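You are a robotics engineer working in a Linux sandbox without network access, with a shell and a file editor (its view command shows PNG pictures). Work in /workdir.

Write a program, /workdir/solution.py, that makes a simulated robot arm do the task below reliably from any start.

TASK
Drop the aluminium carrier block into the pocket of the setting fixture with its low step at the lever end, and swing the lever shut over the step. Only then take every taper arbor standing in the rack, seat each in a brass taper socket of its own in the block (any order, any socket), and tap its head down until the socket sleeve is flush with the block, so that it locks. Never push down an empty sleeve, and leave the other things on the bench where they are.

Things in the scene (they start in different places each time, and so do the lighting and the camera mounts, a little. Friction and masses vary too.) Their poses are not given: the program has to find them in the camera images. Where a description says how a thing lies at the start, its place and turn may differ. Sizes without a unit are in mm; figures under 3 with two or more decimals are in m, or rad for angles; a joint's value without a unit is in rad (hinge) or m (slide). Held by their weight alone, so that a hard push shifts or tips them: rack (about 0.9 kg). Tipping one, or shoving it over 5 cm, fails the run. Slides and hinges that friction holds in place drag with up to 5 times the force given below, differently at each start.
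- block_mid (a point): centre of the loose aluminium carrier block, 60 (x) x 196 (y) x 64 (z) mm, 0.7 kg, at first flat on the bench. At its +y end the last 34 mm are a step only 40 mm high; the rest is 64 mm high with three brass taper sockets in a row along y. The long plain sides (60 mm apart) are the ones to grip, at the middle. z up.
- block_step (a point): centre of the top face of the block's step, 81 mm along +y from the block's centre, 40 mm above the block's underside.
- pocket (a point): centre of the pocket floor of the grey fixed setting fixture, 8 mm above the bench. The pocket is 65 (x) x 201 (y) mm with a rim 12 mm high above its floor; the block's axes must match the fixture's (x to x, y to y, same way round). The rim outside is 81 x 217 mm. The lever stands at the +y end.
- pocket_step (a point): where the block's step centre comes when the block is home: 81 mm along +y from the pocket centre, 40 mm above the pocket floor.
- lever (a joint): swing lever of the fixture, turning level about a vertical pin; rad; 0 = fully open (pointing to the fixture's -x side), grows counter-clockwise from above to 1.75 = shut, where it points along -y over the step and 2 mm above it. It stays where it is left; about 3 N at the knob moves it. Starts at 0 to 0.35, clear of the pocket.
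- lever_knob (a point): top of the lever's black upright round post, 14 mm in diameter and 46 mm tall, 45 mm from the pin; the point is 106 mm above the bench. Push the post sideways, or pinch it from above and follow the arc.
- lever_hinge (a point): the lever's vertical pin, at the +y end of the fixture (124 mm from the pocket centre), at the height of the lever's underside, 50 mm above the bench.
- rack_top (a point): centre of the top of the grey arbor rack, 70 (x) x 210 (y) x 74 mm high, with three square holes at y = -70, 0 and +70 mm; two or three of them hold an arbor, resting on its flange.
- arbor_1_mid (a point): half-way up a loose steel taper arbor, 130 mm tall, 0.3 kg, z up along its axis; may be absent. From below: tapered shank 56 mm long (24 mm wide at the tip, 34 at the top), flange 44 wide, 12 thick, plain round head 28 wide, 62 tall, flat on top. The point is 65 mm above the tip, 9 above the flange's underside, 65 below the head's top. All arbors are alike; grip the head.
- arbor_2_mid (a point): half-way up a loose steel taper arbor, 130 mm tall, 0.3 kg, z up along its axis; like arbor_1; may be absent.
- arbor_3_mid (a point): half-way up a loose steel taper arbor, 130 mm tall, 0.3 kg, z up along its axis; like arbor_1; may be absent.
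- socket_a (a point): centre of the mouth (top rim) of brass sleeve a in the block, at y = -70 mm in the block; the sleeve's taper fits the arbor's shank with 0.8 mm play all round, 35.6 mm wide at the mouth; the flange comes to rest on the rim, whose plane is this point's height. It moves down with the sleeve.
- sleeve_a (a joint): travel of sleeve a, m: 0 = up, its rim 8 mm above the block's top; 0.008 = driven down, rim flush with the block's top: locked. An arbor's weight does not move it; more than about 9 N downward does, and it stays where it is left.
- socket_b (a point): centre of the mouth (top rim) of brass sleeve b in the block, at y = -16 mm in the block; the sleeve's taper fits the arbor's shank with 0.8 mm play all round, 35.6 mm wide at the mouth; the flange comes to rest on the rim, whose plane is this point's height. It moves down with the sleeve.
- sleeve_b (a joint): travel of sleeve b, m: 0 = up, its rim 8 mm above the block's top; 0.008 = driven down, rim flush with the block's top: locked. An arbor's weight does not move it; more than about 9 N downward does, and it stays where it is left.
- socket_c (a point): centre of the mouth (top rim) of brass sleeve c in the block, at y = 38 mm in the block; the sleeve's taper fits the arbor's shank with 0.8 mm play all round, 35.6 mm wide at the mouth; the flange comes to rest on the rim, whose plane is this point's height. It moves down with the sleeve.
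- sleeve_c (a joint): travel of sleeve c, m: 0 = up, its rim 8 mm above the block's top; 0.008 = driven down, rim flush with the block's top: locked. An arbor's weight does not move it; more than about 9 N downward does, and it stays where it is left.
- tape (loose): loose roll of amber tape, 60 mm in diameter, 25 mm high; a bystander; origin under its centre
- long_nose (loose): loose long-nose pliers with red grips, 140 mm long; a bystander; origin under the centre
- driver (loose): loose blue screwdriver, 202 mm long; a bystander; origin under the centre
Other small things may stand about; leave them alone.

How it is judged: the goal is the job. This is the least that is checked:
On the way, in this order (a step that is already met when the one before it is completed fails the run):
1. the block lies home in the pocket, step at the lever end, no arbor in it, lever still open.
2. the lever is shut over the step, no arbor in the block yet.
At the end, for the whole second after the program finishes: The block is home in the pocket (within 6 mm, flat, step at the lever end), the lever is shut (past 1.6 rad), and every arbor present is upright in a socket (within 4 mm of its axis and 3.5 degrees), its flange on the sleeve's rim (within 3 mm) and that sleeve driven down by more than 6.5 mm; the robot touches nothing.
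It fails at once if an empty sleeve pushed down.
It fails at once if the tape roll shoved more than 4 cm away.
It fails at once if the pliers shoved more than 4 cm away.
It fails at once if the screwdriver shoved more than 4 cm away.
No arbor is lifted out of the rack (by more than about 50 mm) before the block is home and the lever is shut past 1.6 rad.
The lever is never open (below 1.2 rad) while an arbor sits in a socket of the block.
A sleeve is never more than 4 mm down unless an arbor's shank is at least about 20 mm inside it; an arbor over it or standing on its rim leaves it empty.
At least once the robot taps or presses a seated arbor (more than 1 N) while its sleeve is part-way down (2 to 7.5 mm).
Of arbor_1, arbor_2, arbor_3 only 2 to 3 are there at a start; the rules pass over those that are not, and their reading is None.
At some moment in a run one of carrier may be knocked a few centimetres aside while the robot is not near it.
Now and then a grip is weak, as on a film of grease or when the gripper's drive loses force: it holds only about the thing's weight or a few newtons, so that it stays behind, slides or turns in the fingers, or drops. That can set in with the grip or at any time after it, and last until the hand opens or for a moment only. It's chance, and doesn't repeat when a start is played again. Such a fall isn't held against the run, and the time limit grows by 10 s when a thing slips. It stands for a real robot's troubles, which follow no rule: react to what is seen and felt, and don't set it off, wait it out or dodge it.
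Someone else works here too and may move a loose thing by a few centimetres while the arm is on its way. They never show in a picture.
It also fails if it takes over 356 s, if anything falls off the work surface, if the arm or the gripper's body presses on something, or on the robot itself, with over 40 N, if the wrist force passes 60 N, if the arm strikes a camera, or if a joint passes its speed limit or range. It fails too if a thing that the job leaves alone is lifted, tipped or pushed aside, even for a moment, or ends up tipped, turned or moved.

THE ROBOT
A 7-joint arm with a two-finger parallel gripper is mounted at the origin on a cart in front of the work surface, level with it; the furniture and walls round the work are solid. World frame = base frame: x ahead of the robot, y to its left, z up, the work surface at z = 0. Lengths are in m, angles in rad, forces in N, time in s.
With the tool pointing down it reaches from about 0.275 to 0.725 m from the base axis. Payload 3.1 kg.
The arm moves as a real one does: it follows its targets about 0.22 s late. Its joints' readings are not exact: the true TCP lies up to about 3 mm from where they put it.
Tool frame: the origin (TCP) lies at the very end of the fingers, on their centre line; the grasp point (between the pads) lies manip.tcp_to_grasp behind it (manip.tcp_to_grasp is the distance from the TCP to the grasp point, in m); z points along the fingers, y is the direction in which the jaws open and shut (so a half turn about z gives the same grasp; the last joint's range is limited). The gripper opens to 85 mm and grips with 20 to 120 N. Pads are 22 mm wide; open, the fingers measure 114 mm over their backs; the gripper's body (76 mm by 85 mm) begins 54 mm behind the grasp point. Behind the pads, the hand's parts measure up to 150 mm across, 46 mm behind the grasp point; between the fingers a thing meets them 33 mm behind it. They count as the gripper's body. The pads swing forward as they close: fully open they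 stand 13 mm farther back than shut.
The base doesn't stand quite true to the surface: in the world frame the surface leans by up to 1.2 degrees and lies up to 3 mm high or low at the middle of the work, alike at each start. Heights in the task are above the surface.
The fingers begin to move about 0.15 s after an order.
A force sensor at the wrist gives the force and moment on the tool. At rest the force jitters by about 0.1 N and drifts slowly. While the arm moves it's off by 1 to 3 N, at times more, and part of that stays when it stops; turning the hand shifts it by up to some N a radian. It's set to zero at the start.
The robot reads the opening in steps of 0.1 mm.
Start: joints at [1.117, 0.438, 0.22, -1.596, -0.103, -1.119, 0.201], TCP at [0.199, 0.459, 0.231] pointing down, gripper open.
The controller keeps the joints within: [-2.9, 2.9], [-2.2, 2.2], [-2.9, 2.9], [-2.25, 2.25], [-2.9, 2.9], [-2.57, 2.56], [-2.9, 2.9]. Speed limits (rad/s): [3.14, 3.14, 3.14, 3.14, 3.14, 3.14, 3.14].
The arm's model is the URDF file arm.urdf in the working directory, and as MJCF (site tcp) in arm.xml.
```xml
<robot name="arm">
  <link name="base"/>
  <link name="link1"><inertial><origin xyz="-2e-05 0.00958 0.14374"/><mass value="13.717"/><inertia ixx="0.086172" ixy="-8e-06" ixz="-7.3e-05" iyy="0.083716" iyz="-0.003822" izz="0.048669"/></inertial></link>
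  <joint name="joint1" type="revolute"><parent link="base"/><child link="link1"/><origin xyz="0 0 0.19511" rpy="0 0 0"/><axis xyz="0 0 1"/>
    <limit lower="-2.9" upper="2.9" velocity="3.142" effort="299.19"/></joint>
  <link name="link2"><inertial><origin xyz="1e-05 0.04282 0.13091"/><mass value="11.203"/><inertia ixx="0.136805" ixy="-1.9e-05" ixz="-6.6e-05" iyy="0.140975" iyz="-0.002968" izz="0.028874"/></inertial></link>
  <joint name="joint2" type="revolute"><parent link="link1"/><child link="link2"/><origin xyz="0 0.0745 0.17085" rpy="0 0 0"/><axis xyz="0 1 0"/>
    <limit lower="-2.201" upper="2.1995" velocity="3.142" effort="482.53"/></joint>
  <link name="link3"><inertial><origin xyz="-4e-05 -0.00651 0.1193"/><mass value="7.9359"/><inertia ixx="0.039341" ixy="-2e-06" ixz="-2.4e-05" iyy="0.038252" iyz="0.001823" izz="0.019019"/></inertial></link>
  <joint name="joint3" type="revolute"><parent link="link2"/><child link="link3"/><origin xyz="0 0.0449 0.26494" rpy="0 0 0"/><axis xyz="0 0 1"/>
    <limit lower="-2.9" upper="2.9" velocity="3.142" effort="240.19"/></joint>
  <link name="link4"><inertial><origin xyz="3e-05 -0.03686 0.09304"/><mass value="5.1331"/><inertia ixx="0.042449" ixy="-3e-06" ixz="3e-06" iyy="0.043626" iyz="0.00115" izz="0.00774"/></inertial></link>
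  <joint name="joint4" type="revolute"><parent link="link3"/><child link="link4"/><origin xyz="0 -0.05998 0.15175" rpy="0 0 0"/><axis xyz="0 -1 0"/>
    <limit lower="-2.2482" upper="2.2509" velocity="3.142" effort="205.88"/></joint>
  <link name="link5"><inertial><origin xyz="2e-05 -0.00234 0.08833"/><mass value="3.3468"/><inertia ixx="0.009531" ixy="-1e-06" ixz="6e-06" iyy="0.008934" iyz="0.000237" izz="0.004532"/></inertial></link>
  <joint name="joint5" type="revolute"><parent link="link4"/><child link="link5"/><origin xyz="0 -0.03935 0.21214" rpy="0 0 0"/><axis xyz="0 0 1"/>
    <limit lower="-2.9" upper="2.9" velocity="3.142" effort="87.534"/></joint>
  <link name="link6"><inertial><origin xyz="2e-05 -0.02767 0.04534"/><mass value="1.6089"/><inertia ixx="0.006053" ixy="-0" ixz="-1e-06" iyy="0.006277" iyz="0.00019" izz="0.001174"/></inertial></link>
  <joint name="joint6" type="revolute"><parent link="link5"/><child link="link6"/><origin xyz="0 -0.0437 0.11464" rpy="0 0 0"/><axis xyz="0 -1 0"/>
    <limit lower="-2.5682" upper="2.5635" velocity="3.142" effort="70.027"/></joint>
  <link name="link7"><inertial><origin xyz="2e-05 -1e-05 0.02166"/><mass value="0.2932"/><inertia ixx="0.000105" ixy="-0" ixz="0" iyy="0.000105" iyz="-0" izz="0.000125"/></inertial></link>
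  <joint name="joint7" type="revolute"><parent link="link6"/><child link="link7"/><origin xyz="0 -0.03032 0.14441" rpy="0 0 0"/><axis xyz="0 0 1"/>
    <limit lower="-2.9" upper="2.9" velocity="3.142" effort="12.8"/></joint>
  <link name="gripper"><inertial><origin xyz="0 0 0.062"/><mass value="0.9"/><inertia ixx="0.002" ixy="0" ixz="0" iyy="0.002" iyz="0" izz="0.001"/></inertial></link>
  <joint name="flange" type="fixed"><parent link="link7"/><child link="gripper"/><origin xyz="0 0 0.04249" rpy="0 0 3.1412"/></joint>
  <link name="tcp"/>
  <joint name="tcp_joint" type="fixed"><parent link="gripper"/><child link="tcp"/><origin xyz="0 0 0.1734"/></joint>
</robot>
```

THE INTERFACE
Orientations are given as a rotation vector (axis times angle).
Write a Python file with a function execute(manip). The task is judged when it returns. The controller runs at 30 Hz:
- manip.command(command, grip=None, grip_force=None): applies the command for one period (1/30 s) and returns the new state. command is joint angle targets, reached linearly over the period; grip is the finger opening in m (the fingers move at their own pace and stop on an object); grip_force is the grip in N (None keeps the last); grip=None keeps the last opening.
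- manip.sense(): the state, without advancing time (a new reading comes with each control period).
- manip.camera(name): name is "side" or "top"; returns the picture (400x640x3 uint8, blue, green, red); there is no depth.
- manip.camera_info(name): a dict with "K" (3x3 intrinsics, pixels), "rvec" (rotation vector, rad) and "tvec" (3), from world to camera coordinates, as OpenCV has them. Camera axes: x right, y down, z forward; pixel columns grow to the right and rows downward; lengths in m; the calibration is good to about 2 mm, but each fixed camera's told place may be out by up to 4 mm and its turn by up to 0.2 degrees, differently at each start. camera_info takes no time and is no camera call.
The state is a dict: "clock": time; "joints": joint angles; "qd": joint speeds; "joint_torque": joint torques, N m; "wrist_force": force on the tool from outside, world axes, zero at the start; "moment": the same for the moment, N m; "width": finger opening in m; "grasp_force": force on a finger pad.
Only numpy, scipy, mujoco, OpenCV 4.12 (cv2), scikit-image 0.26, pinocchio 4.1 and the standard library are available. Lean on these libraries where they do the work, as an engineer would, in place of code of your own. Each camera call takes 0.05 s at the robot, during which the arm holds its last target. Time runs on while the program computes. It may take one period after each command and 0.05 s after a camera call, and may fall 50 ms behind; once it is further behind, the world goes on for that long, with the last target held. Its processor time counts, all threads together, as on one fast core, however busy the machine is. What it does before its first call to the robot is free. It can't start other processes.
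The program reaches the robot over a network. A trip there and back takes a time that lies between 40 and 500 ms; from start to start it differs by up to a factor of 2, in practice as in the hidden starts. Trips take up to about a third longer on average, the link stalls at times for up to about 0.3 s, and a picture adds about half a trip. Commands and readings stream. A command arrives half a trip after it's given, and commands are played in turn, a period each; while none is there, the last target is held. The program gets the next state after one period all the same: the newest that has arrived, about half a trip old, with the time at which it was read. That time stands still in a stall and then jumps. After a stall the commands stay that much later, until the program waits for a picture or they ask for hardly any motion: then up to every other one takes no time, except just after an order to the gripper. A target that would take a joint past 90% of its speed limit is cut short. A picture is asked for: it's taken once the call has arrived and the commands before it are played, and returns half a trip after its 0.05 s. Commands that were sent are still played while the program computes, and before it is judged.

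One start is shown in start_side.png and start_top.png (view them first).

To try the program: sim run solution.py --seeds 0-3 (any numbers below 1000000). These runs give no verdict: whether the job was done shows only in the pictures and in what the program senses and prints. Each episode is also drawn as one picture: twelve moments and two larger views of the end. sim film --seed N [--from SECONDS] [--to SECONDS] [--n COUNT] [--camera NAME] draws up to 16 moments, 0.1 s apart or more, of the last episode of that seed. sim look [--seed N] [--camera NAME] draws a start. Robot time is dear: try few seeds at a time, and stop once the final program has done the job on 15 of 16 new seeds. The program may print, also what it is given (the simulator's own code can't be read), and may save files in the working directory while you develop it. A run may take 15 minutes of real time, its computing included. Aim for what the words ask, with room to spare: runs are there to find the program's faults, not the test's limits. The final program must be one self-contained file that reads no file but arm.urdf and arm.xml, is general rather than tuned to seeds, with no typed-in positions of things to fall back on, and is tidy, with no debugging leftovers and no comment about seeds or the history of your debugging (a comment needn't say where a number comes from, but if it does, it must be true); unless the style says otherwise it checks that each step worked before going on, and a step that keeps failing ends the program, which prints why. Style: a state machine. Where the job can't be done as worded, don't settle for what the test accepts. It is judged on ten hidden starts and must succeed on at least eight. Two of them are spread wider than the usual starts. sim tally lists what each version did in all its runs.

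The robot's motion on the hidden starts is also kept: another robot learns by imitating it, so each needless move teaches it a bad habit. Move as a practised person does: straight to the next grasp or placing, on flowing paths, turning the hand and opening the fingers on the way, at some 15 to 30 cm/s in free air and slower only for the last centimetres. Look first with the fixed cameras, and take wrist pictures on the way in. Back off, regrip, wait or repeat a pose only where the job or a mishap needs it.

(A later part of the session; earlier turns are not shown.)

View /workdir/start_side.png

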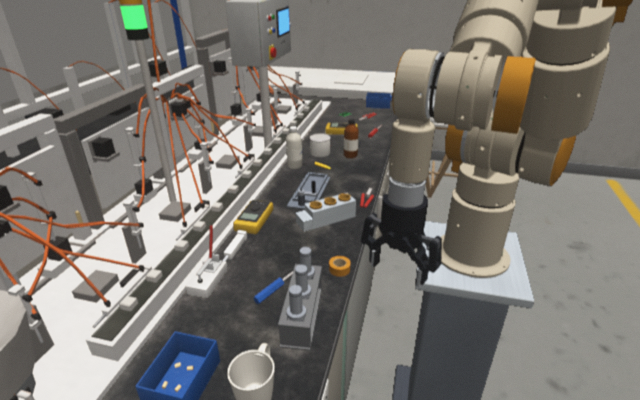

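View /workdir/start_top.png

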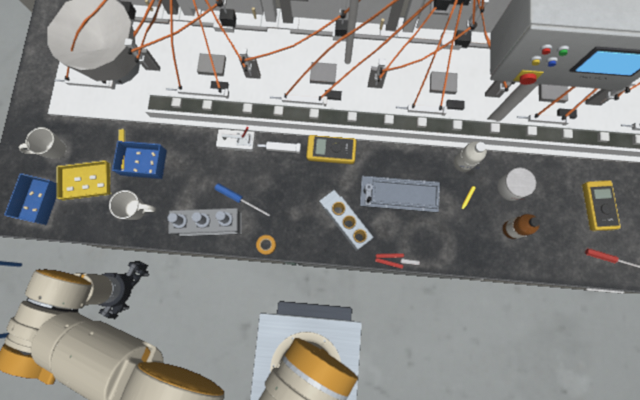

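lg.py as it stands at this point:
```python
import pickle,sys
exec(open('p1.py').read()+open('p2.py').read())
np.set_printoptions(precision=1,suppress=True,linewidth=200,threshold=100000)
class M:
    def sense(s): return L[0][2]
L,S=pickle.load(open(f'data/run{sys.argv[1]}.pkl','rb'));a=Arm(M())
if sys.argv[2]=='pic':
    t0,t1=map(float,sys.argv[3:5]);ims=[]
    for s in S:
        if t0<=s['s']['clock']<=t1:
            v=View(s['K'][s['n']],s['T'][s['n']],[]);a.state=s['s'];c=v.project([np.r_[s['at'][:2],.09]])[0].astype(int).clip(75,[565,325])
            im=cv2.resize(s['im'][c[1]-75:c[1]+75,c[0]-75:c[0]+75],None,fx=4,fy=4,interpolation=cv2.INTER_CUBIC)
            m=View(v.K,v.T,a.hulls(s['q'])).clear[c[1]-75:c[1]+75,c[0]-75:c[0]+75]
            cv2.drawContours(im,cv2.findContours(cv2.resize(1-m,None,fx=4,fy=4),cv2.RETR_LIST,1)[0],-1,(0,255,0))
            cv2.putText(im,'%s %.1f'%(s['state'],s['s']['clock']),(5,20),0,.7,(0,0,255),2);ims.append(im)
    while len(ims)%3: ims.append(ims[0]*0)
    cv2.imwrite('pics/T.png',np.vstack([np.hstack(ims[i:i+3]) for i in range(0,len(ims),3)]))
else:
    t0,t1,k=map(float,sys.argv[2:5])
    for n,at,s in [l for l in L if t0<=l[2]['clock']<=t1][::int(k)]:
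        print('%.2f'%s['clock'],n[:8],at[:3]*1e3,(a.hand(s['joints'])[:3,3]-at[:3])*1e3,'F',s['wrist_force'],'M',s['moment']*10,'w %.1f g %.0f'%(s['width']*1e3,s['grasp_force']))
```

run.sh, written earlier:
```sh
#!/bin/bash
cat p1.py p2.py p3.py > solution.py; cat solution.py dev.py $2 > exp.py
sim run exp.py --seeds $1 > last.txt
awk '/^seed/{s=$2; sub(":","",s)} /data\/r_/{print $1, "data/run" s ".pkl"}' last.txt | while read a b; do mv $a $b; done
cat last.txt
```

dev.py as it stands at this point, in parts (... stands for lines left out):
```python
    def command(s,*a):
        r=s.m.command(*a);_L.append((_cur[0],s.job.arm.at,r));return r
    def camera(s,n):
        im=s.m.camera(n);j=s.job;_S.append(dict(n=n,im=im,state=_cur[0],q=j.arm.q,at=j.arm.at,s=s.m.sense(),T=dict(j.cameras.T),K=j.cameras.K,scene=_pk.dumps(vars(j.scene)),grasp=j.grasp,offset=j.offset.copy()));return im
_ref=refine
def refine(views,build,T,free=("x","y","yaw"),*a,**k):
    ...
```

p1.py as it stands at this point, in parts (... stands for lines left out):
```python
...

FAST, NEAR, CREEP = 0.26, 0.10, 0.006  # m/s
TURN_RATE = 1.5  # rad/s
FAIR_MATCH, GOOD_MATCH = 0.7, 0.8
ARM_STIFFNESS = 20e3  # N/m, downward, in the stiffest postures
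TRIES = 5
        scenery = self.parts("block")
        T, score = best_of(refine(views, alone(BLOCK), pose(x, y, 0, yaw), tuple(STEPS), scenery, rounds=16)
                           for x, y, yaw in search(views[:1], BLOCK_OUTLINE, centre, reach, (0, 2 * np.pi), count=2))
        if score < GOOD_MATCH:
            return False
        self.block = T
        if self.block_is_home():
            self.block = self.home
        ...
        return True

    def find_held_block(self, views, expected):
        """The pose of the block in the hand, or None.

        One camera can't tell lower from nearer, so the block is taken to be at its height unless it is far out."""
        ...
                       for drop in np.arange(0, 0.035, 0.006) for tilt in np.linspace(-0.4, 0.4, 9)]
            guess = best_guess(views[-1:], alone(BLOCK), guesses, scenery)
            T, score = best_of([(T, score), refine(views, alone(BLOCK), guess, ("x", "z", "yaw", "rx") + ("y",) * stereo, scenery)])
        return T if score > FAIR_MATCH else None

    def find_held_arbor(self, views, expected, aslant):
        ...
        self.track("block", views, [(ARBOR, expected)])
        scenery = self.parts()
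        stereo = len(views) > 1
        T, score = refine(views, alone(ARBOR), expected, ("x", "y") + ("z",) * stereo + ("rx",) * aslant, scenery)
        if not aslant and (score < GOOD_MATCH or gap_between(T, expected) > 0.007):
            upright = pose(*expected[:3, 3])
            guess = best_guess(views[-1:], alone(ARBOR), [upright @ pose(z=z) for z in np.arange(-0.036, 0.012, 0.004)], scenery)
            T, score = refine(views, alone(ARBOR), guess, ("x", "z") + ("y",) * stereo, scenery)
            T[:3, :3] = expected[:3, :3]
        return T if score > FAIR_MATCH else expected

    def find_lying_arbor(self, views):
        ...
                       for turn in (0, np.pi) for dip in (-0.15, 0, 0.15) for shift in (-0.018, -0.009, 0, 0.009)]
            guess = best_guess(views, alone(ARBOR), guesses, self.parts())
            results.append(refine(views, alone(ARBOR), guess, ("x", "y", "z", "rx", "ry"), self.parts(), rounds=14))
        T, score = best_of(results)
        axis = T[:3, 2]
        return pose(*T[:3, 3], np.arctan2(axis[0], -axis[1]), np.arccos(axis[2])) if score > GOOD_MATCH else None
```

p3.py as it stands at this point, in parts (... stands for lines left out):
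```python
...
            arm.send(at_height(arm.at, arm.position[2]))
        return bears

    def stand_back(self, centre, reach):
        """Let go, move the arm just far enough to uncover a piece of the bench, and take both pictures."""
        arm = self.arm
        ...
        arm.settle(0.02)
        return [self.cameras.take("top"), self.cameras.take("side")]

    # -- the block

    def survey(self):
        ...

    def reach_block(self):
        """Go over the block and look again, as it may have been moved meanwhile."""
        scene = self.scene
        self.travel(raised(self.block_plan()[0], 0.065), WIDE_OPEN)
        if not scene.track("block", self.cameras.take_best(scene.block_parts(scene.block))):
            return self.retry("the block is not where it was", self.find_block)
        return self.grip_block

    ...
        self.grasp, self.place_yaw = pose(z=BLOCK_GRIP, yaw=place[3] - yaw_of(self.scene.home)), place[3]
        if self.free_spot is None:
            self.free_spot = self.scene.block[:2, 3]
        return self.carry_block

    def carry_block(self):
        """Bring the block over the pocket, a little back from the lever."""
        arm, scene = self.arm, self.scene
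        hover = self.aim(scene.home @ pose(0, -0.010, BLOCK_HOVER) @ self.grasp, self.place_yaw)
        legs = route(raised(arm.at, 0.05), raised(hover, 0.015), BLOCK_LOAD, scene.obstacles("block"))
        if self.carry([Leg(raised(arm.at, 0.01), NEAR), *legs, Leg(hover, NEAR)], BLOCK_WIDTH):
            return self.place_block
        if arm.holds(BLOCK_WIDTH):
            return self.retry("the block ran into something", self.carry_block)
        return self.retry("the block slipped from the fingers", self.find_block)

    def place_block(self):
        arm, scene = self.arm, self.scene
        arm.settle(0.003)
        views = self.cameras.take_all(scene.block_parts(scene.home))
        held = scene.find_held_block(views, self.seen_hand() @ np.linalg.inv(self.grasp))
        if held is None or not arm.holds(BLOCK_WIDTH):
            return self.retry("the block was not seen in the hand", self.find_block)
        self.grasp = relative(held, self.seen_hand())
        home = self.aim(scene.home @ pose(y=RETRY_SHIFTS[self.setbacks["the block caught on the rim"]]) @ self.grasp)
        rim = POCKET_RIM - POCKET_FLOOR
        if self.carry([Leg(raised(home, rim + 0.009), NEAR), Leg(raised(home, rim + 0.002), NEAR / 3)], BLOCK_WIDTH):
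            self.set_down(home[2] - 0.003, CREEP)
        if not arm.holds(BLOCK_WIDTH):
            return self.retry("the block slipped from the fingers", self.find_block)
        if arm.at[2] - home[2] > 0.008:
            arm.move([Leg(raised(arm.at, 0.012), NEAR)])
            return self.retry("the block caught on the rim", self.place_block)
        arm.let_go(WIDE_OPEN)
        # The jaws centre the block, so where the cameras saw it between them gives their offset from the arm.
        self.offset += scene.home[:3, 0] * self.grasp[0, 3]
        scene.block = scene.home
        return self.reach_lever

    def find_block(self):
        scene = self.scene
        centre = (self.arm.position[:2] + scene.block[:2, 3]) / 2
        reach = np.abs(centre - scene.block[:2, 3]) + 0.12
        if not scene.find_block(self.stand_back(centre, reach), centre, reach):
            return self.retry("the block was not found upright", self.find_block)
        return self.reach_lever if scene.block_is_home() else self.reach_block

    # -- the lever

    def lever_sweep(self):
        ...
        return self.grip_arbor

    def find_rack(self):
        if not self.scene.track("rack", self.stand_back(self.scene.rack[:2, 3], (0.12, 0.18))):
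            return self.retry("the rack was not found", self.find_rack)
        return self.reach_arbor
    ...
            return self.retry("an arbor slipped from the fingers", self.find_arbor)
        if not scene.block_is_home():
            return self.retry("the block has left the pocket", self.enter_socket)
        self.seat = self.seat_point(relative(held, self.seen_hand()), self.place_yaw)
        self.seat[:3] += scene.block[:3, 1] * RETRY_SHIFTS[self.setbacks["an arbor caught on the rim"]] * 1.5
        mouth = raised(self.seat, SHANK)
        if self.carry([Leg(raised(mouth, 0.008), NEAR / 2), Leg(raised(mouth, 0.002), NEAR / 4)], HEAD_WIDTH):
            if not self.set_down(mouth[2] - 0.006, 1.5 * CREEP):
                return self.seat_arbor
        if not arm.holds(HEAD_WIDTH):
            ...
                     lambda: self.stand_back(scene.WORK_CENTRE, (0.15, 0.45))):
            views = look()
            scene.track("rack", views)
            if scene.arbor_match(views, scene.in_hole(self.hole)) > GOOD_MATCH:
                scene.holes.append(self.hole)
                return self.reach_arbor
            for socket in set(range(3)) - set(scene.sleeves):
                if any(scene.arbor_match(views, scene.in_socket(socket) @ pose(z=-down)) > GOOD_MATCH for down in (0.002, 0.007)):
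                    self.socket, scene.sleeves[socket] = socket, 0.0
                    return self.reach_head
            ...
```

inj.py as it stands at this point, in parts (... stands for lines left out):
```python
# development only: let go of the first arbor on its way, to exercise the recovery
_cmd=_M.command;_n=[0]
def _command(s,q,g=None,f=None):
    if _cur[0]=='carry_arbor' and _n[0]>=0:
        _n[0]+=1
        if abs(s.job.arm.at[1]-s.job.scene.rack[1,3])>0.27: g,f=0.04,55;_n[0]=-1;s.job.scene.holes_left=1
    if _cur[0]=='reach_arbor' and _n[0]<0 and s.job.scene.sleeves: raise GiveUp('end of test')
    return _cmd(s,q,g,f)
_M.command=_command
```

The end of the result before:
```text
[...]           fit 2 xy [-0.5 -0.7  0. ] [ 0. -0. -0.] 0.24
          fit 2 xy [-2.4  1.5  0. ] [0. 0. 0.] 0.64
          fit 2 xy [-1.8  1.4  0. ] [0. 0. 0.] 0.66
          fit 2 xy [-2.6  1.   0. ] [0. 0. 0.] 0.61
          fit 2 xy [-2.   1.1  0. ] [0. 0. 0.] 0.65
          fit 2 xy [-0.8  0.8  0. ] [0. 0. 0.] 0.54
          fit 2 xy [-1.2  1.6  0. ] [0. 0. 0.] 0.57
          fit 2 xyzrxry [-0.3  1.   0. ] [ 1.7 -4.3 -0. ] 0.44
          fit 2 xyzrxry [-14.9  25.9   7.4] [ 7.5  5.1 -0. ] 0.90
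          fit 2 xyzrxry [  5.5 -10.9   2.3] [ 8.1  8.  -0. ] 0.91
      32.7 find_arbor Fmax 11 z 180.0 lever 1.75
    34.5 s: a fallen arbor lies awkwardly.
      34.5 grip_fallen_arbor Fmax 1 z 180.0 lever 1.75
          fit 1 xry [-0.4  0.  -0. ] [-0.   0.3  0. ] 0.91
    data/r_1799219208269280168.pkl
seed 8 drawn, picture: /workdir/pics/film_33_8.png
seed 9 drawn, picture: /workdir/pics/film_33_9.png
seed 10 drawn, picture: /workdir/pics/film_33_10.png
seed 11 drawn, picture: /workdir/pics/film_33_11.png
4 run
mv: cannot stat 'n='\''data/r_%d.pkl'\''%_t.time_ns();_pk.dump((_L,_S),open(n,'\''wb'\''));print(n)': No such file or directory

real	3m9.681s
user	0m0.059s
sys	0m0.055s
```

```bash
cd /workdir; rm -f data/r_*; sed -i 's/scene=_pk.dumps(vars(j.scene))/scene=_pk.dumps({k:v for k,v in vars(j.scene).items() if k!="first_picture"})/' dev.py; sed -i 's#/data\\/r_/#/^ *data\\/r_/#' run.sh; python lg.py 10 41.5 44 3; echo; python lg.py 11 37.6 39 2; python lg.py 11 pic 24 40; cp pics/T.png pics/S.png; python lg.py 10 pic 34 44
```

View /workdir/pics/S.png

View /workdir/pics/T.png

```text
41.52 enter_so [ 510.1 -229.5  185.9] [ 3.  -3.2  8.6] F [ 1.1  0.7 -3.4] M [-3.1 11.5  0.2] w 26.1 g 56
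41.62 enter_so [ 509.1 -228.6  182.3] [ 4.3 -4.3 11.9] F [ 0.9  0.4 -3.6] M [-2.9 11.2  0.2] w 26.1 g 56
41.72 enter_so [ 508.8 -228.3  179.5] [ 5.2 -4.6 13.7] F [ 2.4 -0.3 -2.9] M [-3.3 10.2 -0.3] w 26.1 g 56
41.82 enter_so [ 508.8 -228.2  177.6] [ 3.3 -2.2 11.7] F [ 1.6  1.  -3.5] M [-3.1 11.3  0.3] w 26.1 g 56
41.92 enter_so [ 508.8 -228.2  176.8] [ 1.6 -0.1  8.5] F [ 0.8  0.7 -3.3] M [-2.6 11.4  0.8] w 26.1 g 56
42.02 enter_so [ 508.8 -228.2  176.6] [ 0.7 -0.1  5. ] F [ 1.5  0.6 -3.1] M [-3.1 11.5  0.4] w 26.1 g 56
42.12 enter_so [ 508.8 -228.2  176. ] [0.4 0.  3.4] F [ 1.4  1.2 -3.2] M [-3.  11.4  0.4] w 26.1 g 56
42.22 enter_so [ 508.8 -228.2  175.1] [0.2 0.  2.8] F [ 1.4  0.7 -3.2] M [-3.2 11.4  0.2] w 26.1 g 56
42.32 enter_so [ 508.8 -228.2  174.2] [0.1 0.  3. ] F [ 1.5  0.5 -3.3] M [-3.1 11.3  0.5] w 26.1 g 56
42.42 enter_so [ 508.8 -228.2  173.3] [ 0.2 -0.   3.3] F [ 1.3  0.8 -3.1] M [-3.  11.3  0.3] w 26.1 g 56
42.52 enter_so [ 508.8 -228.2  172.4] [ 0.1 -0.   3.4] F [ 1.3  0.9 -3. ] M [-3.2 11.3  0.3] w 26.1 g 56
42.61 enter_so [ 508.8 -228.2  171.5] [ 0.1 -0.   3.4] F [ 1.5  0.8 -3.5] M [-3.  11.3  0.2] w 26.1 g 56
42.72 enter_so [ 508.8 -228.2  170.6] [ 0.  -0.   3.3] F [ 1.2  0.7 -3.2] M [-3.2 11.3  0.2] w 26.1 g 56
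42.83 enter_so [ 508.8 -228.2  169.7] [ 0.  -0.   3.2] F [ 1.2  0.5 -3.3] M [-2.9 11.2  0.5] w 26.1 g 56
42.91 enter_so [ 508.8 -228.2  168.8] [ 0.  -0.   3.3] F [ 1.2  0.6 -3.5] M [-3.  11.3  0.3] w 26.1 g 56
43.02 seat_arb [ 508.8 -228.2  168.5] [-0.  -0.   2.6] F [ 1.2  0.8 -2.8] M [-3.1 11.4  0.4] w 26.1 g 56
43.11 seat_arb [ 508.8 -228.2  166.6] [ 0.4 -0.1  4.2] F [0.4 1.  2.3] M [-0.2  5.6  1. ] w 26.1 g 57
43.22 seat_arb [ 508.8 -228.2  160.9] [ 0.9 -0.2  9.7] F [-0.6  1.6  8.2] M [ 4.  -0.8  2.2] w 26.1 g 57
43.33 seat_arb [ 508.8 -228.2  151.9] [ 1.  -0.2 18.1] F [-0.4  1.4  8.4] M [ 4.  -1.4  2.1] w 26.1 g 57
43.42 seat_arb [ 508.8 -228.2  142.2] [ 1.3 -0.3 26.8] F [-0.7  1.2  9.1] M [ 3.8 -2.2  1.8] w 26.1 g 57
43.52 seat_arb [ 508.8 -228.2  133.9] [ 1.4 -0.3 30.8] F [-0.8  1.1  9.4] M [ 4.  -2.7  2. ] w 26.1 g 57

37.62 turn_fal [598.1 268.4  93.3] [-23.1 -76.   21.9] F [ 1.3 -0.5 -0.1] M [-2.2  0.3 -0. ] w 56.0 g 0
37.69 turn_fal [600.9 277.4  84.2] [-20.9 -68.8  27.4] F [ 0.3 -0.2 -1.5] M [-2.2  0.1 -0. ] w 56.0 g 0
37.75 turn_fal [602.3 282.1  73.4] [-18.  -59.3  34.8] F [-0.3 -2.5  0. ] M [-2.5  0.2  0.1] w 56.0 g 0
37.83 turn_fal [602.8 283.6  64.1] [-12.9 -43.1  39.5] F [-0.1  0.2 -1.1] M [-2.2  0.2 -0. ] w 56.0 g 0
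37.89 turn_fal [602.9 283.8  58.4] [ -8.8 -28.8  39.9] F [ 1.1 -0.2  0.2] M [-2.  -0.1 -0. ] w 56.0 g 0
37.96 turn_fal [602.9 283.8  56.3] [ -7.  -17.   34.6] F [0.7 0.  0.3] M [-1.9  0.1 -0.1] w 56.0 g 0
38.02 turn_fal [602.9 283.8  56. ] [-5.8 -8.6 25.9] F [-0.7  0.3 -0.2] M [-2.1  0.   0.1] w 56.0 g 0
38.31 turn_fal [602.9 283.8  55.9] [-1.3 -2.3  6.1] F [-8.  -8.7 35.6] M [ 3.2 28.1  7.8] w 56.0 g 18
38.37 turn_fal [602.9 283.9  55.7] [ 0.3 -2.8  6.4] F [ -6.3 -10.7  37.6] M [ 1.  25.3  7.1] w 56.0 g 19
38.43 turn_fal [602.9 283.9  55.5] [ 1.3 -3.1  6.5] F [ -6.5 -12.   40. ] M [ 0.3 25.3  7.4] w 56.0 g 20
38.51 turn_fal [602.9 284.2  54.6] [ 1.5 -3.5  7.4] F [ -7.  -12.4  42.2] M [ 0.  26.6  7.9] w 56.0 g 21
38.57 turn_fal [603.  285.1  51.5] [ 1.7 -4.4 10.4] F [ -6.8 -13.   43.2] M [ 0.  26.5  8. ] w 56.0 g 22
38.63 turn_fal [603.2 286.5  46.7] [ 1.8 -6.  15.2] F [ -6.  -13.4  44.3] M [-0.4 26.1  7.7] w 56.0 g 22
38.70 turn_fal [603.4 288.   41.7] [ 1.9 -7.5 20.2] F [ -6.3 -14.3  46. ] M [-0.2 26.6  7.9] w 56.0 g 23
38.77 turn_fal [603.5 289.   38.3] [ 2.5 -8.7 23.5] F [ -6.6 -15.6  51.3] M [-0.1 27.9  8.5] w 56.0 g 26
```

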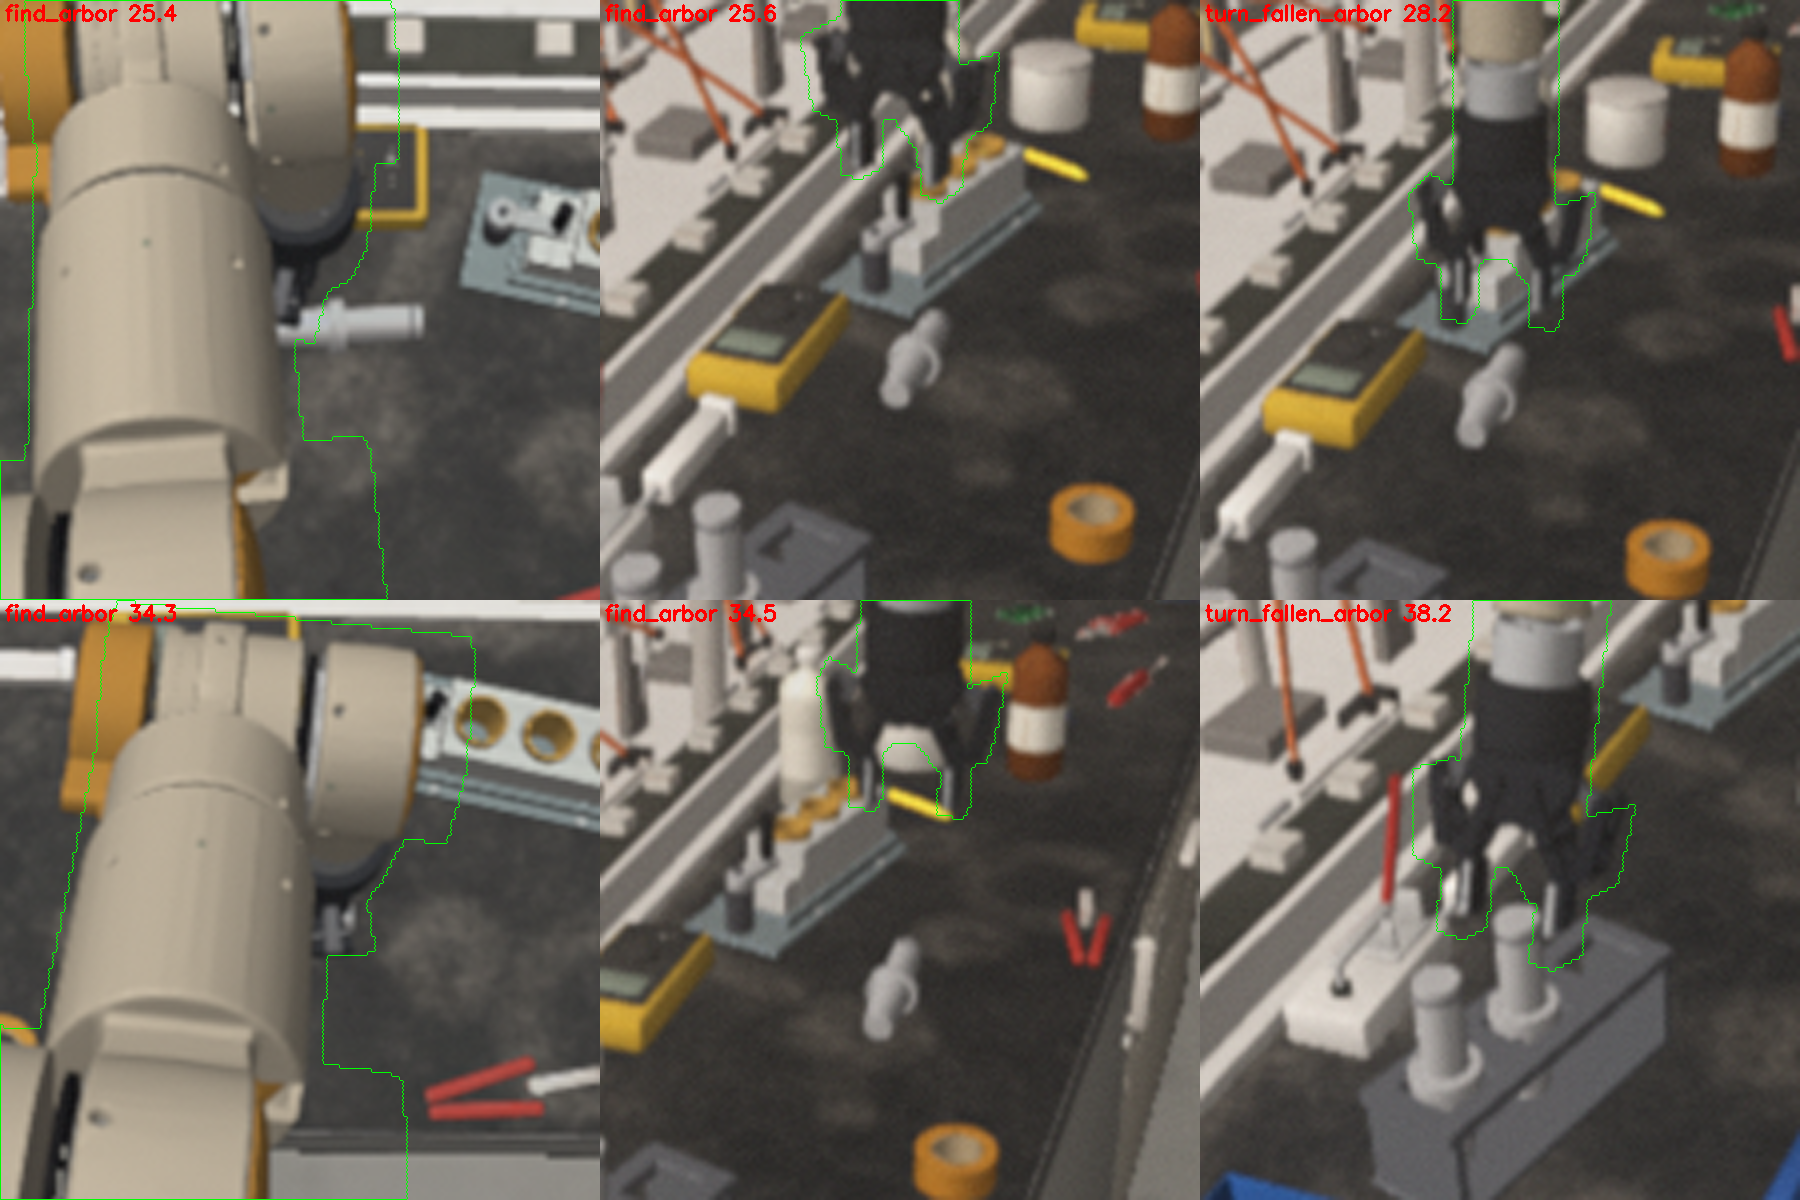

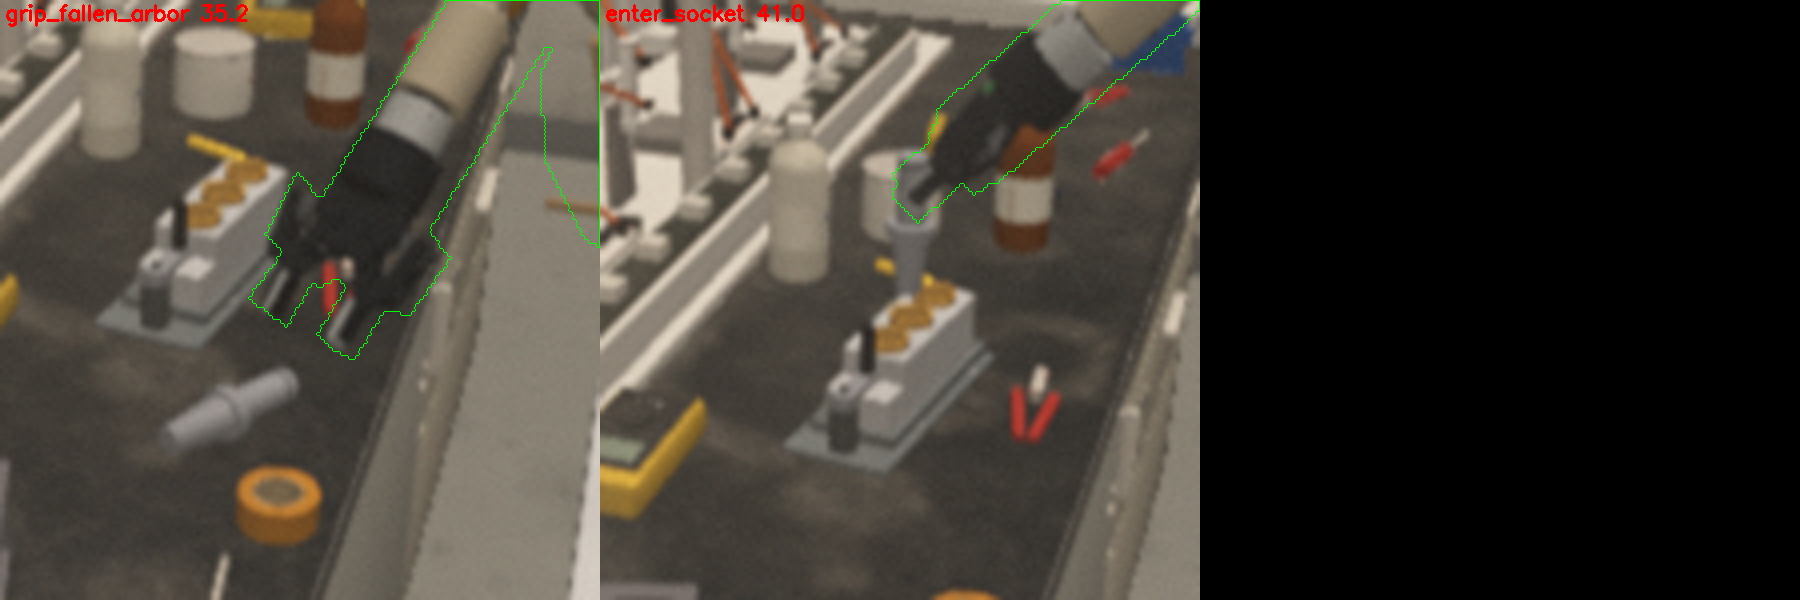

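```bash
cd /workdir; cat > ed.py <<'E'
def sub(s,a,b):
    assert s.count(a)==1,(s.count(a),a)
    return s.replace(a,b)
E
python - <<'E'
from ed import sub
s=open('p1.py').read()
s=sub(s,'''        T, score = refine(views, alone(ARBOR), expected, ("x", "y") + ("z",) * stereo + ("rx",) * aslant, scenery)
''','''        free = ("y", "z", "rx") + ("x",) * stereo if aslant else ("x", "y") + ("z",) * stereo
        T, score = refine(views, alone(ARBOR), expected, free, scenery)
''')
s=sub(s,'''        T, score = best_of(results)
        axis = T[:3, 2]
        return pose(*T[:3, 3], np.arctan2(axis[0], -axis[1]), np.arccos(axis[2])) if score > GOOD_MATCH else None
''','''        for T, score in sorted(results, key=lambda result: -result[1]):
            axis = T[:3, 2]
            lies = abs(axis[2]) < 0.4 and 0.015 < T[2, 3] < 0.045
            if lies and score > SURE_MATCH and changes.share_seen(apply(T, ARBOR.corners)) > 0.7:
                return pose(*T[:3, 3], np.arctan2(axis[0], -axis[1]), np.arccos(axis[2]))
        return None
''')
s=sub(s,"FAIR_MATCH, GOOD_MATCH = 0.7, 0.8","FAIR_MATCH, GOOD_MATCH, SURE_MATCH = 0.7, 0.8, 0.85")
s=sub(s,'''        if score < GOOD_MATCH:
            return False
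''','''        if score < SURE_MATCH or views[0].share_seen(apply(T, BLOCK.corners)) < 0.5:
            return False
''')
s=sub(s,"        return T if score > FAIR_MATCH else None","        return T if score > FAIR_MATCH else expected")
s=sub(s,"block in the hand, or None.","block in the hand.")
open('p1.py','w').write(s)
s=open('p3.py').read()
a=s.index("    def stand_back");b=s.index("    # -- the block")
s=s[:a]+'''    def looks(self, centre, reach):
        """Let go and yield both pictures: first from where the arm is, then with a piece of the bench uncovered."""
        arm = self.arm
        arm.let_go(WIDE_OPEN if arm.width > ARBOR_OPEN else ARBOR_OPEN)
        arm.move([Leg(at_height(arm.at, max(arm.at[2], 0.18)))])
        yield [self.cameras.take("top"), self.cameras.take("side")]
        region = [(centre[0] + x * reach[0], centre[1] + y * reach[1], 0.03)
                  for x in np.linspace(-1, 1, 7) for y in np.linspace(-1, 1, 11)]
        stands = []
        for bearing in np.arange(-1.0, 1.3, 0.2):
            stand = np.array([0.45 * np.cos(bearing), 0.45 * np.sin(bearing), 0.22, 0, 0, -0.3])
            stand[3] = np.clip(arm.at[3], bearing - 3.5, bearing + 0.5)  # within the last joint's range
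            hidden = 1 - self.cameras.preview("top", list(arm.rehearse([stand]))[-1][1]).share_seen(region)
            stands.append((stand, -np.linalg.norm(stand[:2] - arm.at[:2]) - 10 * hidden))
        self.travel(best_of(stands)[0])
        arm.settle(0.02)
        yield [self.cameras.take("top"), self.cameras.take("side")]

'''+s[b:]
s=sub(s,'''        if held is None or not arm.holds(BLOCK_WIDTH):
            return self.retry("the block was not seen in the hand", self.find_block)''','''        if not arm.holds(BLOCK_WIDTH):
            return self.retry("the block slipped from the fingers", self.find_block)''')
a=s.index("        # The jaws centre the block");b=s.index("    # -- the lever")
s=s[:a]+'''        self.learn_offset()
        scene.block = scene.home
        return self.reach_lever

    def learn_offset(self):
        """Infer the cameras' offset from where they saw the block in the hand.

        Across the block they saw the offset itself, as the jaws centre it; along it, less the part of the offset
        by which it was gripped off-centre. The last two rows keep the estimate small where that says little."""
        across, along = self.scene.home[:2, 0], self.scene.home[:2, 1]
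        rows = np.array([across, along - self.scene.block[:2, 1], (1, 0), (0, 1)])
        weights = np.array([1.5, 0.4, 0.3, 0.3])
        seen = np.r_[self.grasp[:2, 3].clip(-0.012, 0.012), 0, 0]
        self.offset[:2] += np.linalg.lstsq(rows * weights[:, None], seen * weights, rcond=None)[0]

    def find_block(self):
        scene = self.scene
        centre = (self.arm.position[:2] + scene.block[:2, 3]) / 2
        reach = np.abs(centre - scene.block[:2, 3]) + 0.12
        if not any(scene.find_block(views, centre, reach) for views in self.looks(centre, reach)):
            return self.retry("the block was not found upright", self.find_block)
        if scene.block_is_home():
            return self.reach_lever
        if scene.lever > 0.5:
            raise GiveUp("the lever has been knocked over the pocket")
        return self.reach_block

'''+s[b:]
s=sub(s,'''        if not self.scene.track("rack", self.stand_back(self.scene.rack[:2, 3], (0.12, 0.18))):''','''        if not any(self.scene.track("rack", views) for views in self.looks(self.scene.rack[:2, 3], (0.12, 0.18))):''')
s=sub(s,'''        arm, scene = self.arm, self.scene
        arm.let_go(ARBOR_OPEN)
        arm.move([Leg(at_height(arm.at, max(arm.at[2], 0.18)))])
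        for look in (lambda: [self.cameras.take("top"), self.cameras.take("side")],
                     lambda: self.stand_back(scene.WORK_CENTRE, (0.15, 0.45))):
            views = look()
''','''        scene = self.scene
        nearby = not self.setbacks["a lost arbor was not found"]
        for views in self.looks(self.arm.position[:2], (0.12, 0.2)) if nearby else self.looks(scene.WORK_CENTRE, (0.15, 0.45)):
''')
s=sub(s,"in_hole(self.hole)) > GOOD_MATCH","in_hole(self.hole)) > SURE_MATCH")
s=sub(s,"pose(z=-down)) > GOOD_MATCH","pose(z=-down)) > SURE_MATCH")
s=sub(s,'''        if self.carry([Leg(raised(mouth, 0.008), NEAR / 2), Leg(raised(mouth, 0.002), NEAR / 4)], HEAD_WIDTH):
            if not self.set_down(mouth[2] - 0.006, 1.5 * CREEP):''','''        doubt = 0.007 if self.aslant or abs(self.seat[2] - planned[2]) > 0.002 else 0.0025  # in the tip's height
        if self.carry([Leg(raised(mouth, doubt + 0.006), NEAR / 2), Leg(raised(mouth, doubt), NEAR / 4)], HEAD_WIDTH):
            if not self.set_down(mouth[2] - doubt - 0.0035, 1.5 * CREEP):''')
s=sub(s,"        self.seat = self.seat_point(rel","        planned = self.seat_point(self.grasp, self.place_yaw)\n        self.seat = self.seat_point(rel")
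open('p3.py','w').write(s)
E
cat > inj.py <<'E'

# development only: let go of the block and of the first arbor, to exercise the recovery
_cmd=_M.command;_n=[0,0]
def _command(s,q,g=None,f=None):
    j=s.job;k=int(j.scene.lever*0+abs(j.scene.fixture[1,3])*50)%2
    if _cur[0]=='carry_block' and _n[1]>=0:
        _n[1]+=1
        if (_n[1]>14 if k else abs(j.arm.at[1]-j.scene.fixture[1,3])<0.03): g,f=0.066,55;_n[1]=-1
    elif _cur[0] in('carry_block','place_block') and _n[1]>-8: _n[1]-=1; g,f=(0.,55) if _n[1]==-8 else (g,f)
    if _cur[0]=='carry_arbor' and _n[0]>=0:
        _n[0]+=1
        if (_n[0]>9 if not k else abs(j.arm.at[1]-j.scene.rack[1,3])>0.27): g,f=0.04,55;_n[0]=-1
    if _cur[0]=='reach_arbor' and _n[0]<0 and j.scene.sleeves: raise GiveUp('end of test')
    return _cmd(s,q,g,f)
_M.command=_command
E
time ./run.sh 10-13 inj.py | grep -v "fit 2 xy \["
```

```text
seed 10: stopped at 18.75 s: the force at the wrist passed 60 N (18.75 s, 2.72 s of it while the program computed)
  peaks (forces smoothed over 0.04 s; joint_speed as a share of its limit): {'wrist_N': 68.44, 'joint_speed': 0.38}
  printed:
      0.0 survey Fmax 0 z 230.1 lever 0.16
          fit 1 xyyaw [ 0.3 -0.3  0. ] [ 0.  -0.   0.1] 0.98
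      0.4 reach_block Fmax 3 z 96.0 lever 0.16
      4.0 grip_block Fmax 16 z 31.0 lever 0.16
    8.3 s: the block slipped from the fingers.
      5.8 carry_block Fmax 13 z 83.4 lever 0.16
          fit 2 xyzyawrxry [-8.7 -4.4  0.8] [-0.4  7.3 -0.3] 0.67
          fit 2 xyzyawrxry [-5.2 -4.1  2. ] [-0.   3.8 -0.4] 0.63
          fit 2 xyzyawrxry [-3.1 -1.4 10.3] [ 4.5  4.  -0.3] 0.77
          fit 2 xyzyawrxry [ 3.2  4.4 10. ] [ 2.7 -3.8  0.2] 0.67
    13.8 s: the block was not found upright.
      8.3 find_block Fmax 4 z 220.0 lever 0.16
          fit 2 xyzyawrxry [-4.3 -1.8  1. ] [0.6 4.7 1.2] 0.62
          fit 2 xyzyawrxry [-13.3   5.6  -3.5] [10.6 16.9  4.3] 0.92
      13.8 find_block Fmax 2 z 220.0 lever 0.16
          fit 1 xyyaw [-1.3 -0.5  0. ] [ 0.  -0.   1.4] 0.96
      15.3 reach_block Fmax 4 z 96.0 lever 0.16
    data/r_1799219411792543161.pkl
seed 11: ran (31.02 s, 3.76 s of it while the program computed)
  peaks (forces smoothed over 0.04 s; joint_speed as a share of its limit): {'wrist_N': 18.13, 'joint_speed': 0.81}
  printed:
      0.0 survey Fmax 0 z 230.1 lever 0.31
          fit 1 xyyaw [-0.2  0.4  0. ] [ 0.  -0.   0.3] 0.94
      0.4 reach_block Fmax 4 z 96.0 lever 0.31
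      4.3 grip_block Fmax 31 z 31.0 lever 0.31
    6.9 s: the block slipped from the fingers.
      6.0 carry_block Fmax 12 z 151.1 lever 0.31
          fit 2 xyzyawrxry [-10.4   8.8  10.9] [ 6.9  6.9 -5.3] 0.41
          fit 2 xyzyawrxry [ 0.9  6.  33.2] [0.7 7.2 1.2] 0.37
          fit 2 xyzyawrxry [ 1.8  2.7 -0.2] [-0.  -0.8 -1.2] 0.97
          fit 2 xyzyawrxry [-0.4  0.3  0. ] [ 0.6  1.2 -1.4] 0.97
      6.9 find_block Fmax 2 z 220.0 lever 0.32
          fit 1 xyyaw [ 1.4 -0.1  0. ] [0.  0.  0.3] 0.92
      11.4 reach_block Fmax 3 z 96.0 lever 0.32
      13.6 grip_block Fmax 33 z 31.0 lever 0.32
      15.2 carry_block Fmax 21 z 74.0 lever 0.32
          fit 1 xyyawrx [1.5 2.1 0. ] [-1.7  0.  -0.5] 0.68
          fit 1 xzyawrx [ 1.3 -0.   0.1] [-1.6  0.  -1.5] 0.68
    20.7 s: the block caught on the rim.
      17.7 place_block Fmax 8 z 63.9 lever 0.32
          fit 1 xyyawrx [-1.  -4.7  0. ] [-4.3  0.2 -4.9] 0.69
          fit 1 xzyawrx [-2.9  0.   3.9] [-4.3  0.2 -5.2] 0.71
      20.7 place_block Fmax 9 z 59.9 lever 0.32
          fit 1 xyyaw [ 0.5 -4.8  0. ] [0.  0.  3.7] 0.74
          fit 1 xyyaw [1.6 0.2 0. ] [0.  0.  1.9] 0.77
          fit 1 xyyaw [-1.5  3.7  0. ] [ 0.   0.  -0.3] 0.49
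          fit 1 xyyaw [1.  1.1 0. ] [0.  0.  0.4] 0.61
    27.4 s: the block is not home.
      25.6 reach_lever Fmax 7 z 126.0 lever 0.32
          fit 2 xyzyawrxry [-3.  -1.9 18.6] [ 4.2  8.3 -3.3] 0.93
          fit 2 xyzyawrxry [ 3.1 -1.7 16.4] [-3.8 -8.4 -0.3] 0.91
    Stopped: the lever has been knocked over the pocket
    data/r_1799219438004301677.pkl
seed 12: ran (63.51 s, 3.88 s of it while the program computed)
  peaks (forces smoothed over 0.04 s; joint_speed as a share of its limit): {'wrist_N': 36.59, 'joint_speed': 0.76}; upsets: ['carrier knocked at 27.3 s']
  printed:
      0.0 survey Fmax 0 z 230.1 lever 0.21
          fit 1 xyyaw [-0.1 -0.   0. ] [ 0.  0. -0.] 0.97
      0.5 reach_block Fmax 3 z 96.0 lever 0.21
      4.5 grip_block Fmax 17 z 31.0 lever 0.21
    7.4 s: the block ran into something.
      6.3 carry_block Fmax 11 z 100.6 lever 0.21
    7.6 s: the block slipped from the fingers.
      7.4 carry_block Fmax 4 z 102.9 lever 0.21
          fit 2 xyzyawrxry [ 1.4 -2.4  0.4] [-0.4  0.4 -2.3] 0.98
          fit 2 xyzyawrxry [1.7 0.5 0.6] [-0.1 -0.5 -2.2] 0.91
      7.6 find_block Fmax 2 z 180.0 lever 0.24
          fit 1 xyyaw [0.2 0.2 0. ] [ 0.   0.  -0.2] 0.96
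      9.5 reach_block Fmax 2 z 96.0 lever 0.24
      11.3 grip_block Fmax 19 z 31.0 lever 0.24
      13.1 carry_block Fmax 11 z 74.0 lever 0.24
          fit 2 xyyawrxz [-1.1 -1.6 -1. ] [-0.7 -0.   0.4] 0.96
      15.0 place_block Fmax 12 z 40.8 lever 0.24
          fit 1 xyyaw [-0.4  0.9  0. ] [0. 0. 0.] 0.96
      20.0 reach_lever Fmax 3 z 126.0 lever 0.24
      22.0 shut_lever Fmax 31 z 90.0 lever 1.75
          fit 1 xyyaw [ 0.4 -0.3  0. ] [0.  0.  0.1] 0.95
      25.8 reach_arbor Fmax 3 z 170.0 lever 1.75
      28.9 grip_arbor Fmax 20 z 108.0 lever 1.75
    32.9 s: an arbor slipped from the fingers.
      30.8 carry_arbor Fmax 9 z 210.4 lever 1.75
          fit 2 xyyaw [-0.6  0.1  0. ] [ 0.   0.  -0.1] 0.94
          fit 2 xyzrxry [0.7 1.3 2.8] [ 1.3 -1.5  0. ] 0.95
          fit 2 xyzrxry [ 3.9  2.7 14.1] [-7.4  1.4 -0. ] 0.92
          fit 2 xyzrxry [-1.7  0.3 -1.1] [2.3 2.  0. ] 0.90
      32.9 find_arbor Fmax 2 z 210.4 lever 1.75
    34.5 s: a fallen arbor lies awkwardly.
      34.5 grip_fallen_arbor Fmax 0 z 210.4 lever 1.75
          fit 2 xry [0.3 0.  0. ] [-0.  -0.5 -0. ] 0.93
      34.5 turn_fallen_arbor Fmax 22 z 12.5 lever 1.75
          fit 2 xyyaw [-0.1 -0.   0. ] [ 0.  0. -0.] 0.94
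          fit 2 xyzrxry [0.9 0.9 2.6] [ 0.6 -2.3  0. ] 0.97
          fit 2 xyzrxry [-6.7  0.5  0.4] [-0.8 -0.2  0. ] 0.38
          fit 2 xyzrxry [  4.3  -8.3 -11.6] [-10.5  -1.3   0. ] 0.40
      42.0 find_arbor Fmax 12 z 180.0 lever 1.75
          fit 2 xry [0.1 0.  0. ] [-0.  -0.1  0. ] 0.93
      44.1 grip_fallen_arbor Fmax 4 z 16.2 lever 1.75
      48.5 carry_arbor Fmax 5 z 194.6 lever 1.75
          fit 1 xyyaw [0.9 1.5 0. ] [0. 0. 0.] 0.93
          fit 1 yzrx [ 0.  -0.2 -2.8] [ 0.1 -0.   0. ] 0.95
      51.1 enter_socket Fmax 5 z 167.0 lever 1.75
      54.7 seat_arbor Fmax 7 z 121.0 lever 1.75
      56.5 reach_head Fmax 3 z 174.0 lever 1.75
      58.8 tap_arbor Fmax 31 z 146.2 lever 1.75
    Stopped: end of test
    data/r_1799219520507659618.pkl
seed 13: ran (70.44 s, 5.71 s of it while the program computed)
  peaks (forces smoothed over 0.04 s; joint_speed as a share of its limit): {'wrist_N': 41.7, 'joint_speed': 0.78}; upsets: ['carrier was moved 32 mm at 3.2 s', 'carrier knocked at 56.9 s']
  printed:
      0.0 survey Fmax 0 z 230.1 lever 0.31
          fit 1 xyyaw [ 2.3 -0.6  0. ] [ 0.  -0.   2.1] 0.47
          fit 1 xyyaw [ 1.4 -1.6  0. ] [0.  0.  0.6] 0.48
          fit 1 xyyaw [ 3.9 -2.6  0. ] [ 0.  -0.   0.8] 0.97
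          fit 1 xyyaw [-4.4 -1.7  0. ] [ 0.  -0.   3.6] 0.34
      0.4 reach_block Fmax 3 z 96.0 lever 0.31
      4.2 grip_block Fmax 16 z 31.0 lever 0.31
    7.5 s: the block slipped from the fingers.
      6.3 carry_block Fmax 12 z 96.9 lever 0.31
          fit 2 xyzyawrxry [1.7 0.6 0.2] [-0.3 -1.2  0.9] 0.98
          fit 2 xyzyawrxry [-2.4 -1.1  0.8] [0.5 1.6 0.7] 0.95
      7.5 find_block Fmax 3 z 180.0 lever 0.32
          fit 1 xyyaw [-1.   0.6  0. ] [ 0.   0.  -0.1] 0.97
      9.6 reach_block Fmax 3 z 96.0 lever 0.32
      11.3 grip_block Fmax 41 z 31.0 lever 0.32
      13.0 carry_block Fmax 12 z 74.0 lever 0.32
          fit 2 xyyawrxz [ 0.9 -0.7 -1.1] [0.1 0.  0.1] 0.97
      15.2 place_block Fmax 14 z 37.1 lever 0.32
          fit 1 xyyaw [0.  0.5 0. ] [0.  0.  0.2] 0.95
      20.4 reach_lever Fmax 3 z 126.0 lever 0.32
      22.5 shut_lever Fmax 19 z 90.0 lever 1.75
          fit 2 xyyaw [0.  0.2 0. ] [ 0.  -0.   0.1] 0.96
      26.2 reach_arbor Fmax 17 z 170.0 lever 1.75
      29.8 grip_arbor Fmax 7 z 108.0 lever 1.75
    33.6 s: an arbor slipped from the fingers.
      31.6 carry_arbor Fmax 10 z 208.6 lever 1.75
          fit 2 xyyaw [ 0.6 -0.   0. ] [ 0.  -0.   0.5] 0.96
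          fit 2 xyzrxry [ 3.7  2.1 -2.9] [ 1.3 -3.3  0. ] 0.92
          fit 2 xyzrxry [  9.9 -13.7  -3.4] [-8.2 -7.6  0. ] 0.38
          fit 2 xyzrxry [-8.1  3.7 -7.8] [ 8.9  7.5 -0. ] 0.93
          fit 2 xyyaw [ 0.  -0.1  0. ] [ 0. -0. -0.] 0.96
          fit 2 xyzrxry [ 1.9  0.6 -3.3] [ 0.5 -2.   0. ] 0.96
          fit 2 xyzrxry [ 1.   0.7 -0.4] [ 1.4 -1.5 -0. ] 0.91
          fit 2 xyzrxry [ 2.   2.5 22.2] [-8.   1.1 -0. ] 0.86
      33.6 find_arbor Fmax 3 z 220.0 lever 1.75
    37.7 s: a fallen arbor lies awkwardly.
      37.7 grip_fallen_arbor Fmax 0 z 220.0 lever 1.75
          fit 2 xry [0.3 0.  0. ] [ 0.   0.3 -0. ] 0.97
      37.7 turn_fallen_arbor Fmax 6 z 12.2 lever 1.75
          fit 2 xyyaw [0. 0. 0.] [ 0. -0. -0.] 0.95
          fit 2 xyzrxry [0.1 0.9 1.5] [ 0.5 -2.4  0. ] 0.97
          fit 2 xyzrxry [2.5 2.8 5.7] [-7.9  3.4 -0. ] 0.97
          fit 2 xyzrxry [-12.3 -17.1   8.6] [ 2.5 -4.4  0. ] 0.50
          fit 2 xyyaw [-0. -0.  0.] [ 0. -0. -0.] 0.96
          fit 2 xyzrxry [ 0.7  0.7 -0.6] [ 0.8 -2.6  0. ] 0.97
          fit 2 xyzrxry [-0.8  1.   5.8] [ 0.8  0.8 -0. ] 0.91
          fit 2 xyzrxry [ 0.2  3.9 16.1] [-1.8  0.9  0. ] 0.72
      45.5 find_arbor Fmax 13 z 220.0 lever 1.75
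          fit 2 xry [0.1 0.  0. ] [-0.  -0.3  0. ] 0.94
      50.3 grip_fallen_arbor Fmax 3 z 15.8 lever 1.75
      54.9 carry_arbor Fmax 7 z 194.6 lever 1.75
          fit 1 xyyaw [ 2.4 -2.1  0. ] [ 0.   0.  -0.3] 0.96
          fit 1 yzrx [ 0.  -0.8  1.4] [-0.5 -0.  -0. ] 0.96
      57.8 enter_socket Fmax 6 z 162.7 lever 1.75
      61.4 seat_arbor Fmax 7 z 116.7 lever 1.75
      63.2 reach_head Fmax 6 z 174.0 lever 1.75
      65.2 tap_arbor Fmax 38 z 146.0 lever 1.75
    Stopped: end of test
    data/r_1799219541196117483.pkl
seed 10 drawn, picture: /workdir/pics/film_37_10.png
seed 11 drawn, picture: /workdir/pics/film_37_11.png
seed 12 drawn, picture: /workdir/pics/film_37_12.png
seed 13 drawn, picture: /workdir/pics/film_37_13.png
4 run

real	3m8.937s
user	0m0.052s
sys	0m0.053s
```

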